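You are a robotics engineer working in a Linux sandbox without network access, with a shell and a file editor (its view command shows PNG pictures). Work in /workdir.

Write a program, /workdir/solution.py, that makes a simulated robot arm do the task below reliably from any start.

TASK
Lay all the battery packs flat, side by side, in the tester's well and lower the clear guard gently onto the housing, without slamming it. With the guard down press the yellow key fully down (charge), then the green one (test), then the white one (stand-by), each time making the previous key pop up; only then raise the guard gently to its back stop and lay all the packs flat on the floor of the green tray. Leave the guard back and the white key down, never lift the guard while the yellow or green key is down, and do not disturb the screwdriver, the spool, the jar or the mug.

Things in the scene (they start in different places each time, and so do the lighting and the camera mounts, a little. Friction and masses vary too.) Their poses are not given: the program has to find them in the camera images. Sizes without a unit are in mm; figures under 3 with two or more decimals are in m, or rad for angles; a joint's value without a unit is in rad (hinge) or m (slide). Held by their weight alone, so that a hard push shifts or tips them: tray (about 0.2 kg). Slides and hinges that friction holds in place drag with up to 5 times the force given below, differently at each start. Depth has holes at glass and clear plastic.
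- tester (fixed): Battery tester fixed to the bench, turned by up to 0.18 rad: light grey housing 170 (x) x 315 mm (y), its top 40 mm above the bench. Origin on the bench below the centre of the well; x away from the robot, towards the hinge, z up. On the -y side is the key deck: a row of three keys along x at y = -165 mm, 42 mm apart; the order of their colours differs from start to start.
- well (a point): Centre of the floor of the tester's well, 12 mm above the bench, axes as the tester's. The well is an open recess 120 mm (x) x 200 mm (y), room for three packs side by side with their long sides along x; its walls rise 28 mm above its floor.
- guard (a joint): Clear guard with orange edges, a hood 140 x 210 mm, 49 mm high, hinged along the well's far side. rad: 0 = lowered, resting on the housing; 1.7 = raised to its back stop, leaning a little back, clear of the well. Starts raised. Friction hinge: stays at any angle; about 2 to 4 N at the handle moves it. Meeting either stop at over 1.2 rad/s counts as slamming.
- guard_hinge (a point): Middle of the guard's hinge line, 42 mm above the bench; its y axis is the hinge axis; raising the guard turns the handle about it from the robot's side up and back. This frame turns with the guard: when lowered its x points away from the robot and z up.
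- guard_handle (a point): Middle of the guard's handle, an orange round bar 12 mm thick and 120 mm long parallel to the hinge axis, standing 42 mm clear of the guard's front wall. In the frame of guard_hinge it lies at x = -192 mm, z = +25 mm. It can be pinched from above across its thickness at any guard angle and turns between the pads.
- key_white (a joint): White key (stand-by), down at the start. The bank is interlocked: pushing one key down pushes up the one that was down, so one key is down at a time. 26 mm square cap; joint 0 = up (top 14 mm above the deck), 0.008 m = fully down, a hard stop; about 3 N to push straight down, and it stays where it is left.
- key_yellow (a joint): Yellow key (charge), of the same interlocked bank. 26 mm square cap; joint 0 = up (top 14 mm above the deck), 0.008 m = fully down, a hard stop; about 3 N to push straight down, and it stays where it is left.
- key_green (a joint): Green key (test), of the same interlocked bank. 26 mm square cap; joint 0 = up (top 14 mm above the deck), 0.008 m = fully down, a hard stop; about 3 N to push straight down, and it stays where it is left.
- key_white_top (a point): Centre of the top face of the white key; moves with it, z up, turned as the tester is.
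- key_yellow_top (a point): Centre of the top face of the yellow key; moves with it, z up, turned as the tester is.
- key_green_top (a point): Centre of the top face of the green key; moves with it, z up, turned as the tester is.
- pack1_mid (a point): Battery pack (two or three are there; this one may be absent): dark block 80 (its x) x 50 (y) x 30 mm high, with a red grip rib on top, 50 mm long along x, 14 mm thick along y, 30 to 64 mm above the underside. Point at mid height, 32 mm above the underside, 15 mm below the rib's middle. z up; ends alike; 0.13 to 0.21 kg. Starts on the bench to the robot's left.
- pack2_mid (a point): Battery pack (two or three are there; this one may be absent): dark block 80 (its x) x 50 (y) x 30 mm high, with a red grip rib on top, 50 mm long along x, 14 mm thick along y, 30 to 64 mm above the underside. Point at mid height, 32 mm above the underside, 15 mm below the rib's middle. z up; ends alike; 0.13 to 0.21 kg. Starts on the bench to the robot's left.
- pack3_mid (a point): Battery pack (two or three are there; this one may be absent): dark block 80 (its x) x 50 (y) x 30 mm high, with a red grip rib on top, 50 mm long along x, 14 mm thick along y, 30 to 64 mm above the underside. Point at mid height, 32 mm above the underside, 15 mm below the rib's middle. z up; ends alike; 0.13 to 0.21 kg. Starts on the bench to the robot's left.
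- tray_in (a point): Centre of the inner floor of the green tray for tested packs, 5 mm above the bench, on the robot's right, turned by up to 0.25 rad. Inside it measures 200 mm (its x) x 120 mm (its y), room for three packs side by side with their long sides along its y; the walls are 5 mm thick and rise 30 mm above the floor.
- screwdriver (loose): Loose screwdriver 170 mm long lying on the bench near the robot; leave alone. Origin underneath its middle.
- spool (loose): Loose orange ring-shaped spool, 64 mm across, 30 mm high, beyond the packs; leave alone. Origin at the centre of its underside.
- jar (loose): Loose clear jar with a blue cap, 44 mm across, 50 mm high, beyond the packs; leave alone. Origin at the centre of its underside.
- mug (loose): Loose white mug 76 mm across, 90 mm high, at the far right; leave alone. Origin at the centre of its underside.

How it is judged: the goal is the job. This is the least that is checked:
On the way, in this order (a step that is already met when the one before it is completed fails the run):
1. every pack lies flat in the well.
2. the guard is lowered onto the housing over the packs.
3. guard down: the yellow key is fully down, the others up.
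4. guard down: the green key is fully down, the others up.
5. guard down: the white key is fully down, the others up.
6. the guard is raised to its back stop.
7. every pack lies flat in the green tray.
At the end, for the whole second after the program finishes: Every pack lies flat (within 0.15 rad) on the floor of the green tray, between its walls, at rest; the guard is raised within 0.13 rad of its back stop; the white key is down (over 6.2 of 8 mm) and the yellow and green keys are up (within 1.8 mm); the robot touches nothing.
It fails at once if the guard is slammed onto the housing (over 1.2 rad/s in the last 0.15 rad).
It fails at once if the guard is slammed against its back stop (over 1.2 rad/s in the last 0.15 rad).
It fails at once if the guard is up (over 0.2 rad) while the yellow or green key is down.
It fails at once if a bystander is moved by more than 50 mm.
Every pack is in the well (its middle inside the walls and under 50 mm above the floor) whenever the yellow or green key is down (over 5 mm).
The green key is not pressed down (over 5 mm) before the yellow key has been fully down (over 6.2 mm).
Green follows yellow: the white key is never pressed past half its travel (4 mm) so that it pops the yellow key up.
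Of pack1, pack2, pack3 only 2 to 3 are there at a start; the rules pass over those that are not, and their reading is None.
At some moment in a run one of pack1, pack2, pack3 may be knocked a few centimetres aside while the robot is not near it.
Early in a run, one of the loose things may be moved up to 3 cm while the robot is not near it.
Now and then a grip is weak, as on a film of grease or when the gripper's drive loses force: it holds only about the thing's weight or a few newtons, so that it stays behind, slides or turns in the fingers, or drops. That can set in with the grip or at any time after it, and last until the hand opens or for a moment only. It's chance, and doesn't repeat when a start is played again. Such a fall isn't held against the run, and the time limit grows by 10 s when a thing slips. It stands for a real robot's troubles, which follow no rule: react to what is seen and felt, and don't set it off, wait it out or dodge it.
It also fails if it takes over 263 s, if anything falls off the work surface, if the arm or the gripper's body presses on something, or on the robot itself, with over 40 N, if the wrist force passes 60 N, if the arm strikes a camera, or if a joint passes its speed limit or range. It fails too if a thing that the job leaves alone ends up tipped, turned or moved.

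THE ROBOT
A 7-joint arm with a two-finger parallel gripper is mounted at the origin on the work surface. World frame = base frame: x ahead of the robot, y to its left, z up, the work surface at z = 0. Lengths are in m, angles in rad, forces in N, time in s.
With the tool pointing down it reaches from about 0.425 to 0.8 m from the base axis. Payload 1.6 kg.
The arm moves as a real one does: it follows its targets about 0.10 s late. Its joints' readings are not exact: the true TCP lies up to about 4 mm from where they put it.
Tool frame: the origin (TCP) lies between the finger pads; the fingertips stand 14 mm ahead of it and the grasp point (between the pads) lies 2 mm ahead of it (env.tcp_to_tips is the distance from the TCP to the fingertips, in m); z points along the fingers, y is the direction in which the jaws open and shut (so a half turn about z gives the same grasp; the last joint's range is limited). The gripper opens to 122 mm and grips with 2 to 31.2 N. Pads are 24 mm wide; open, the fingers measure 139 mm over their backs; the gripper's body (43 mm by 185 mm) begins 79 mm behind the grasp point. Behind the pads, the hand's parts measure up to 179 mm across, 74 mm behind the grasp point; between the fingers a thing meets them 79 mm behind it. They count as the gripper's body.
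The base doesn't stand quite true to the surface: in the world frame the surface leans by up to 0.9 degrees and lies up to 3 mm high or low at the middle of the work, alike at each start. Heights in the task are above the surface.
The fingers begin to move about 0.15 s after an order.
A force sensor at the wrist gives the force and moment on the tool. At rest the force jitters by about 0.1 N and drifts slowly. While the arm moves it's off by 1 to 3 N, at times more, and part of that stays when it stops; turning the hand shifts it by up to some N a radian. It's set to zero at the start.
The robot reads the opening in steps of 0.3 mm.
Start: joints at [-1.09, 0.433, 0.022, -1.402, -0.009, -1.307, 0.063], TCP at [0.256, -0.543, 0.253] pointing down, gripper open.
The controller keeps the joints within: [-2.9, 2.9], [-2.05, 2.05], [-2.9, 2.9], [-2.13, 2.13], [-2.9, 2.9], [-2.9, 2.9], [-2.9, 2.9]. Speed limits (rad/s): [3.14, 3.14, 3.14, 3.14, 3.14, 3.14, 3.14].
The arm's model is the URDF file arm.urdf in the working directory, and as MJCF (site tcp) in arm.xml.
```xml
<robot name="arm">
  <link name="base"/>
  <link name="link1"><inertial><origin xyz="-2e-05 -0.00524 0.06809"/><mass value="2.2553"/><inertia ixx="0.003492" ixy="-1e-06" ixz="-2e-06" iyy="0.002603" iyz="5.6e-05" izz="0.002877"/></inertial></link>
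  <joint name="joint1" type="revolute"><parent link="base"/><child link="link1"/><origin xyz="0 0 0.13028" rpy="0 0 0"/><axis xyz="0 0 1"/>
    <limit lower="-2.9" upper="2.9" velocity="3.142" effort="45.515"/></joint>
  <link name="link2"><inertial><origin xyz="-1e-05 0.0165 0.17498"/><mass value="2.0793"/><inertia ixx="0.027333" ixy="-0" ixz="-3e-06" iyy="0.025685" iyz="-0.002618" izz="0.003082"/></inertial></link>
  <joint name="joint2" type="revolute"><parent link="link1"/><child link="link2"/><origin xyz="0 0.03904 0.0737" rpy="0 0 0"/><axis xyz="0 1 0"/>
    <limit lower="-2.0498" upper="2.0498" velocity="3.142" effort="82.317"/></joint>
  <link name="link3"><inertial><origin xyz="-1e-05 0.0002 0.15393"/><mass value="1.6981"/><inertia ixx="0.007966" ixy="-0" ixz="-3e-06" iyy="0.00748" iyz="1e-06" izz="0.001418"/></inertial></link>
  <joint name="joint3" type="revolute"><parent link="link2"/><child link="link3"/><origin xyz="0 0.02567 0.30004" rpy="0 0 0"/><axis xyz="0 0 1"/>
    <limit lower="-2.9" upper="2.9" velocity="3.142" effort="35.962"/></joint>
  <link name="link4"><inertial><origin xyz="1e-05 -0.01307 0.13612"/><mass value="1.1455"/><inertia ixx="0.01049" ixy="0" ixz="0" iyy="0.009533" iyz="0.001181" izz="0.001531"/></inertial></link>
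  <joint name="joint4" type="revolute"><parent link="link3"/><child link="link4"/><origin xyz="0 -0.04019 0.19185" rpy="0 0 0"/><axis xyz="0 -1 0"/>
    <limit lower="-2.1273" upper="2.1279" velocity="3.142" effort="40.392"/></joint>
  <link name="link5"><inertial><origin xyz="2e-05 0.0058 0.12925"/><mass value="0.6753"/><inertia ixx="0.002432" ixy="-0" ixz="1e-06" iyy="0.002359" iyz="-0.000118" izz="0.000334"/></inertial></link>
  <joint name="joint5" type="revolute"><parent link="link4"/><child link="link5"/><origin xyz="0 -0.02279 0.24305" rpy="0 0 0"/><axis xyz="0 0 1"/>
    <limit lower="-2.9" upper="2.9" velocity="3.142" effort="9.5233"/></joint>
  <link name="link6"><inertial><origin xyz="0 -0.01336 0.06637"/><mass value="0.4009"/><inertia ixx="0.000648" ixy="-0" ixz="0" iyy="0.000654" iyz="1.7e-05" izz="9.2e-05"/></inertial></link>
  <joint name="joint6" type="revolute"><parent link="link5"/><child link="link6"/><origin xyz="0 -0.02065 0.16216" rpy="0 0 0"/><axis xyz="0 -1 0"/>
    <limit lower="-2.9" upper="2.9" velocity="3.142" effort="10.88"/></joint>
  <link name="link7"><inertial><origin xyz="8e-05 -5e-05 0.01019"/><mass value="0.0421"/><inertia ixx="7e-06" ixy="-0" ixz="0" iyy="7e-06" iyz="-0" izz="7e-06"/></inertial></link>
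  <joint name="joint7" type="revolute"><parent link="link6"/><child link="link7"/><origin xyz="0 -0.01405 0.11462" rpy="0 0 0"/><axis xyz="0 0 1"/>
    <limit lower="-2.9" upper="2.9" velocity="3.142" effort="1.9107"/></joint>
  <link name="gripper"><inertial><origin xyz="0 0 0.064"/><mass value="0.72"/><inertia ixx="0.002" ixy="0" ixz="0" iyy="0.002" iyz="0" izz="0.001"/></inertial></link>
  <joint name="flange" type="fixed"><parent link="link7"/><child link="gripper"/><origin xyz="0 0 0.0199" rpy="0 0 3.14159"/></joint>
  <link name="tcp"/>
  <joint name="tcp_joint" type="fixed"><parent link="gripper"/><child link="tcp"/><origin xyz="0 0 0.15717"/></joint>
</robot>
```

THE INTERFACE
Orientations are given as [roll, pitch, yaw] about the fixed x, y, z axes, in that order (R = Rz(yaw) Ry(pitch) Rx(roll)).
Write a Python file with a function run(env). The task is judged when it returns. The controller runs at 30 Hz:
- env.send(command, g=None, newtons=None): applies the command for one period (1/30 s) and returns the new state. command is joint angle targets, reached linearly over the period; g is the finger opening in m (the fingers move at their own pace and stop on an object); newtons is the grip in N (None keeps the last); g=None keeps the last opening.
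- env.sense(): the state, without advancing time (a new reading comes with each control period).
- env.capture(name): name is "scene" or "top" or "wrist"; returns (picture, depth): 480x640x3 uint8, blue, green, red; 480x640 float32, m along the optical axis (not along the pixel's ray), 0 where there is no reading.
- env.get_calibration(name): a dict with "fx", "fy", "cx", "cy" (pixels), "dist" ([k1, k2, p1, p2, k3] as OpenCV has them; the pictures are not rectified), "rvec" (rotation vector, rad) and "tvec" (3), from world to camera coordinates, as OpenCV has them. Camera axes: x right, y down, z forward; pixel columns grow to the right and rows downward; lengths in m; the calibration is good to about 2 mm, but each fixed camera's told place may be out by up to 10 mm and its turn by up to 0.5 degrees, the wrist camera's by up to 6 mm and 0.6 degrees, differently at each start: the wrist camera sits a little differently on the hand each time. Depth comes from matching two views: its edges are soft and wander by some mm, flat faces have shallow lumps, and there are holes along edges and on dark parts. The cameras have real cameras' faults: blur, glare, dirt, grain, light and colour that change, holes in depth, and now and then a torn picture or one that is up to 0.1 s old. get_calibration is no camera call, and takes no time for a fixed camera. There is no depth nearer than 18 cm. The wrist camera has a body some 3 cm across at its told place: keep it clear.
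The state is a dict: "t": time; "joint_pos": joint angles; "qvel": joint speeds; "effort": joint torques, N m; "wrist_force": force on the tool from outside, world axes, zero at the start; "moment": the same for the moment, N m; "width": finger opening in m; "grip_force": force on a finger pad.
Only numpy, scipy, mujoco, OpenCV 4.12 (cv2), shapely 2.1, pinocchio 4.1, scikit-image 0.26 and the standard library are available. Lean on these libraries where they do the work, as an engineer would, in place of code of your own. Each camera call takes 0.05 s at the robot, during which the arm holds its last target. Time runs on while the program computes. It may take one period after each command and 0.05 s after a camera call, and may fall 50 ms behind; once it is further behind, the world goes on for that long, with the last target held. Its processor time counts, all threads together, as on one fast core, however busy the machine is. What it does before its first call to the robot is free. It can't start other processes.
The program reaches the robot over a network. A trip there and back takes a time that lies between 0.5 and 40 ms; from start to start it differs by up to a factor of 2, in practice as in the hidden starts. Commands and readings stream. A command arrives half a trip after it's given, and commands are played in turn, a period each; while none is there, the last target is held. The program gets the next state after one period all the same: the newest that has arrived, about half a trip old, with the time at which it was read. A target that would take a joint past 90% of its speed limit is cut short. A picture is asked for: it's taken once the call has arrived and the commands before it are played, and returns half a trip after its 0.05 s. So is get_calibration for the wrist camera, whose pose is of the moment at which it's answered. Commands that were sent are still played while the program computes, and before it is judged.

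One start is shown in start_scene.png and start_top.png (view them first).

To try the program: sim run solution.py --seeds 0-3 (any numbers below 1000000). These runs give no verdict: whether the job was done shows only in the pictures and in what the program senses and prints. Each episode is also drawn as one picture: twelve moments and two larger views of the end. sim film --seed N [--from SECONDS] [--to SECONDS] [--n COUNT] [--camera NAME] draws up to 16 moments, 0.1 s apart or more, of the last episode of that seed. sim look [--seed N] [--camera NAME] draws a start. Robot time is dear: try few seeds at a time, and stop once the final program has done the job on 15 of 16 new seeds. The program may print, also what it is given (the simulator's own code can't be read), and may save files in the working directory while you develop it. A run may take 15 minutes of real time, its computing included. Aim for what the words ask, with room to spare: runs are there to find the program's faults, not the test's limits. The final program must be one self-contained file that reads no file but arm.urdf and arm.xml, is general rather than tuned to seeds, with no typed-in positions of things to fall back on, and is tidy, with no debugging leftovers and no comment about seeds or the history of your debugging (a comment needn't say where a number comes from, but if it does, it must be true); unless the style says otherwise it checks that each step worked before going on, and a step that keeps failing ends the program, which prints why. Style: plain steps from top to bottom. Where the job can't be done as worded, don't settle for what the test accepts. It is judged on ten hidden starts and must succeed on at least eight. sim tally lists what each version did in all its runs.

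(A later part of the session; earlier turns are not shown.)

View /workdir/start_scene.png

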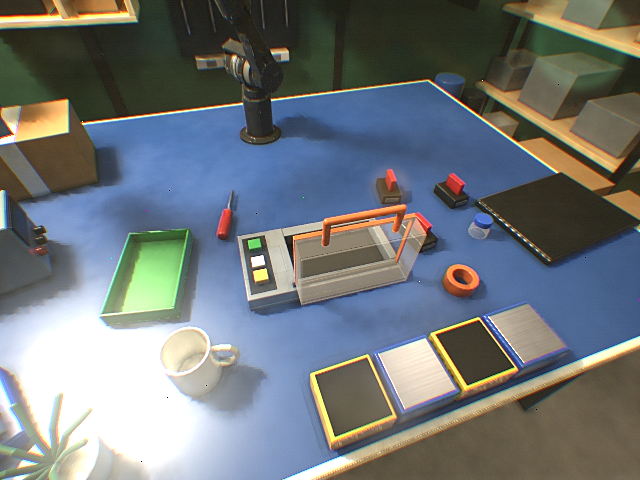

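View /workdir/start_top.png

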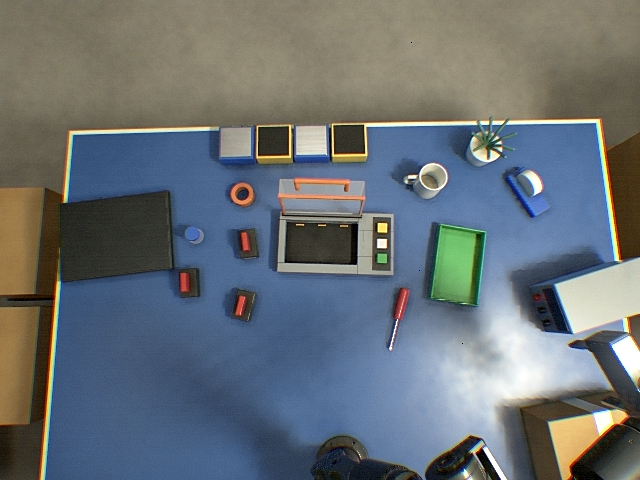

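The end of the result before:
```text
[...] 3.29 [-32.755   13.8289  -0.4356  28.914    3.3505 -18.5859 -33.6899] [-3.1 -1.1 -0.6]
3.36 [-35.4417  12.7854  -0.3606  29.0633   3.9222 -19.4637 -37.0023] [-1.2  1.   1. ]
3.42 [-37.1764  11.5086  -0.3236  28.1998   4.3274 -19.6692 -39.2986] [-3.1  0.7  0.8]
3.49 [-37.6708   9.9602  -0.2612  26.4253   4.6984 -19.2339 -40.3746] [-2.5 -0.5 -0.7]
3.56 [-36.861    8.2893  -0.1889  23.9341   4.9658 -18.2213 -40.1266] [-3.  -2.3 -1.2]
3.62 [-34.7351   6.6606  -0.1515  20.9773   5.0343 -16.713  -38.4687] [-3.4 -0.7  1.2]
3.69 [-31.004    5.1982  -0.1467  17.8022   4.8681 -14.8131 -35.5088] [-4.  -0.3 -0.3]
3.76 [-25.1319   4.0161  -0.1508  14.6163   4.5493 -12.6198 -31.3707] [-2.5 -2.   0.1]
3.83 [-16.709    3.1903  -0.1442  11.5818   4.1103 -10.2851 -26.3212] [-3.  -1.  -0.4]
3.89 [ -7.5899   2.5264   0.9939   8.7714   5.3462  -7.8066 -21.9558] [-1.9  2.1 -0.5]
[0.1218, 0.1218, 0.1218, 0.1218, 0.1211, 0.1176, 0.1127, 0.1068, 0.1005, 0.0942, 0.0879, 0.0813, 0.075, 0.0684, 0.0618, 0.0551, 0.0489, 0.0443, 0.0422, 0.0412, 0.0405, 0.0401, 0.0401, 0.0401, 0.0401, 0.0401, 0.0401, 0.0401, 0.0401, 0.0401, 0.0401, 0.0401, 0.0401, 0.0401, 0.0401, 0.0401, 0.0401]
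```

```bash
cd /workdir; cat > b.py <<'E'
import pickle,cv2,numpy as np,glob,sys
np.set_printoptions(precision=4,suppress=True,linewidth=200)
def cloud(o):
    c=o['c'];R=cv2.Rodrigues(np.array(c['rvec']))[0];t=np.array(c['tvec'])
    u,v=np.meshgrid(np.arange(640.),np.arange(480.))
    K=np.array([[c['fx'],0,c['cx']],[0,c['fy'],c['cy']],[0,0,1]])
    xy=cv2.undistortPoints(np.stack([u,v],-1).reshape(-1,1,2),K,c['dist']).reshape(480,640,2)
    ok=o['dp']>0
    Q=((np.dstack([xy,np.ones((480,640))])*o['dp'][...,None]-t)@R)[ok]
    P=Q[(abs(Q[:,2])<.03)&(Q[:,0]>.2)&(Q[:,0]<.8)&(abs(Q[:,1])<.5)]
    A=np.c_[P[:,0]-.55,P[:,1],np.ones(len(P))]; w=np.array([0,0,np.percentile(P[:,2],30)])
    for th in (.006,.004,.004,.002,.002):
        i=abs(A@w-P[:,2])<th; w=np.linalg.lstsq(A[i],P[i,2],rcond=None)[0]
    n=np.array([-w[0],-w[1],1]);n/=np.linalg.norm(n); x=np.cross([0,1,0],n);x/=np.linalg.norm(x);B=np.c_[x,np.cross(n,x),n]
    return (Q-[.55,0,w[2]])@B+[.55,0,0],o['im'][ok]
if __name__=='__main__':
  ims=[]
  for k,f in enumerate(sorted(glob.glob('data/p1_*'))):
    out,log=pickle.load(open(f,'rb'))
    o=[o for o in out if o['n']=='wrist'][4]
    P,C=cloud(o)
    def rect(lo,hi):
        s=P[(P[:,2]>lo)&(P[:,2]<hi)]; g=np.zeros((500,500),np.uint8); ij=((s[:,:2]-[.2,-.5])/.002).astype(int); ij=ij[(ij>=0).all(1)&(ij<500).all(1)]; g[ij[:,1],ij[:,0]]=1
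        g=cv2.morphologyEx(cv2.morphologyEx(g,cv2.MORPH_CLOSE,np.ones((2,2))),cv2.MORPH_OPEN,np.ones((3,3)))
        c=max(cv2.findContours(g,0,1)[0],key=cv2.contourArea); r=cv2.minAreaRect(c); return np.array(r[0])*.002+[.2-.001,-.5-.001],np.array(r[1])*2,r[2]
    print(rect(.037,.043),rect(.009,.015))
    c,_,a=rect(.037,.043); a=np.radians((a+45)%90-45); R=np.array([[np.cos(a),-np.sin(a)],[np.sin(a),np.cos(a)]])
    L=np.c_[(P[:,:2]-c)@R+[0,-.0375],P[:,2]]
    for lo,hi,nm in((.037,.043,'top'),(.009,.015,'floor'),(.051,.058,'keys')):
        s=L[(L[:,2]>lo)&(L[:,2]<hi)&(abs(L[:,0])<.09)&(L[:,1]<.13)&(L[:,1]>(-.2 if nm!='floor' else -.11))&((L[:,1]<-.13)|(nm!='keys'))&((abs(L[:,0])<.07)&(L[:,1]<.11)|(nm!='floor'))]; print(nm,np.percentile(s,[.2,50,99.8],axis=0).T.ravel())
    im=np.zeros((600,600,3),np.uint8)
    for o2,col in ((o,None),):
        s=(abs(L[:,1])<.12)&(abs(L[:,0])<.15)&(L[:,2]<.28)
        im[(580-L[s,2]*2000).astype(int).clip(0,599),(300+L[s,0]*2000).astype(int)]=C[s]
    for x in range(0,600,40): im[::4,x+20]=90; im[580-x,::4]=90
    ims.append(im)
    for nm,i in(('top',0),('scene',3)):
        P2,C2=cloud(out[i]); L2=np.c_[(P2[:,:2]-c)@R+[0,-.0375],P2[:,2]]; s=(abs(L2[:,1])<.07)&(abs(L2[:,0])<.2)&(L2[:,2]>.222)&(L2[:,2]<.26); print(nm,'handle',np.median(L2[s],0))
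  cv2.imwrite('m.png',np.hstack(ims))
E
python b.py
```

View /workdir/m.png

```text
(array([ 0.5711, -0.0039]), array([314.4639, 169.2656]), 83.1572265625) (array([0.5768, 0.0368]), array([202.6027, 122.0991]), 83.2901611328125)
top [-0.0824 -0.0108  0.0833 -0.1928 -0.1124  0.1186  0.0371  0.0393  0.0429]
floor [-0.059   0.0021  0.0606 -0.0958  0.003   0.1027  0.0095  0.012   0.0148]
keys [-0.0535  0.0309  0.0542 -0.1738 -0.1604 -0.1481  0.051   0.0531  0.0555]
top handle [0.1168 0.0176 0.2306]
scene handle [0.1106 0.0049 0.2337]
(array([ 0.5885, -0.0017]), array([315.7389, 168.5823]), 85.2363510131836) (array([0.5939, 0.0386]), array([203.1622, 122.7665]), 84.80557250976562)
top [-0.0826 -0.0091  0.0827 -0.193  -0.112   0.1182  0.0371  0.0393  0.0429]
floor [-0.0586  0.0029  0.0613 -0.0964  0.0015  0.1027  0.0095  0.012   0.0148]
keys [-0.0546  0.03    0.054  -0.1745 -0.1617 -0.1491  0.0511  0.053   0.0551]
top handle [0.0992 0.0107 0.232 ]
scene handle [ 0.1103 -0.0025  0.2327]
(array([ 0.5748, -0.0193]), array([314.9574, 170.187 ]), 87.09618377685547) (array([0.5773, 0.0212]), array([202.9896, 123.1875]), 86.9552230834961)
top [-0.0836 -0.0123  0.0831 -0.1936 -0.1121  0.1179  0.0371  0.0394  0.0429]
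floor [-0.0599  0.0012  0.0601 -0.0974  0.0025  0.103   0.0096  0.012   0.0148]
keys [-0.0539  0.0297  0.055  -0.1757 -0.161  -0.1481  0.051   0.0533  0.0555]
top handle [0.1087 0.0061 0.2311]
scene handle [0.1207 0.0002 0.2324]
```

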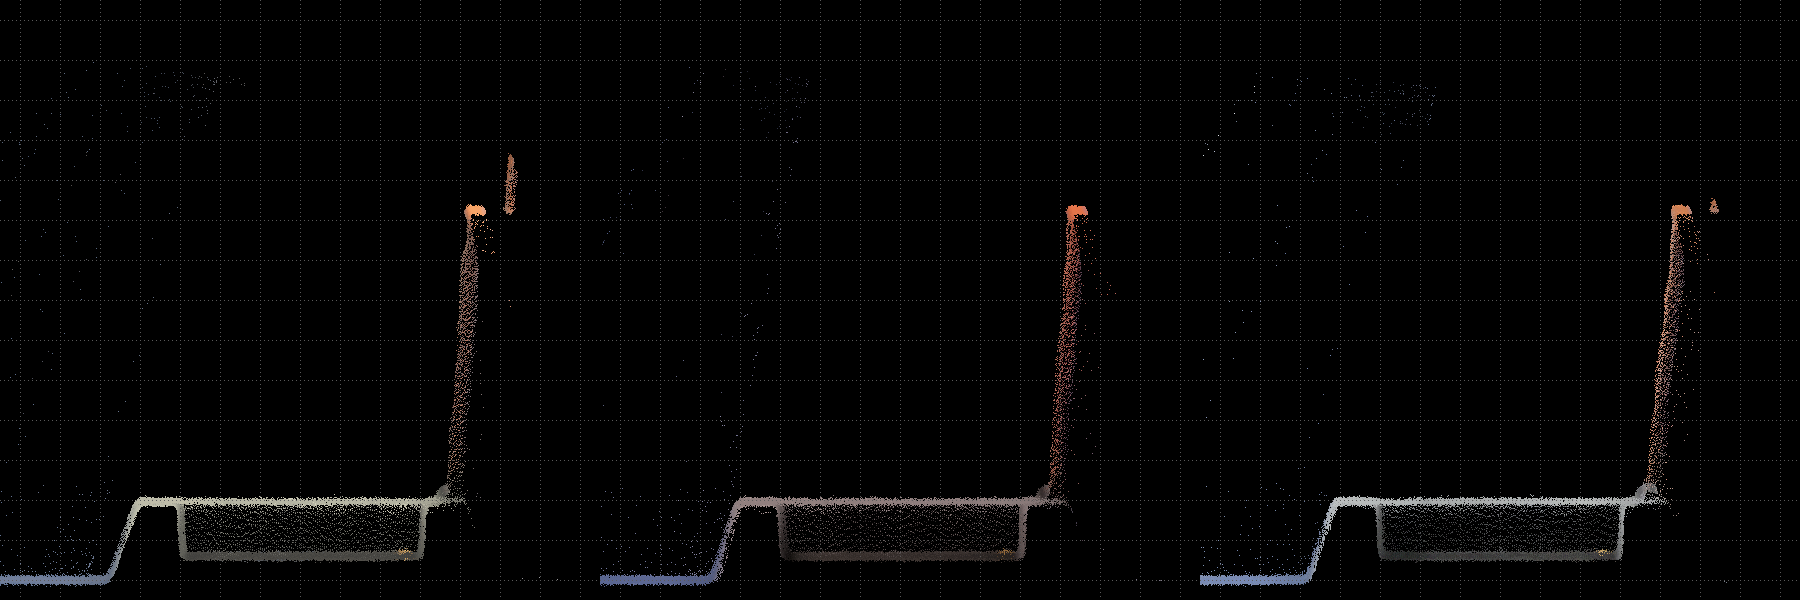

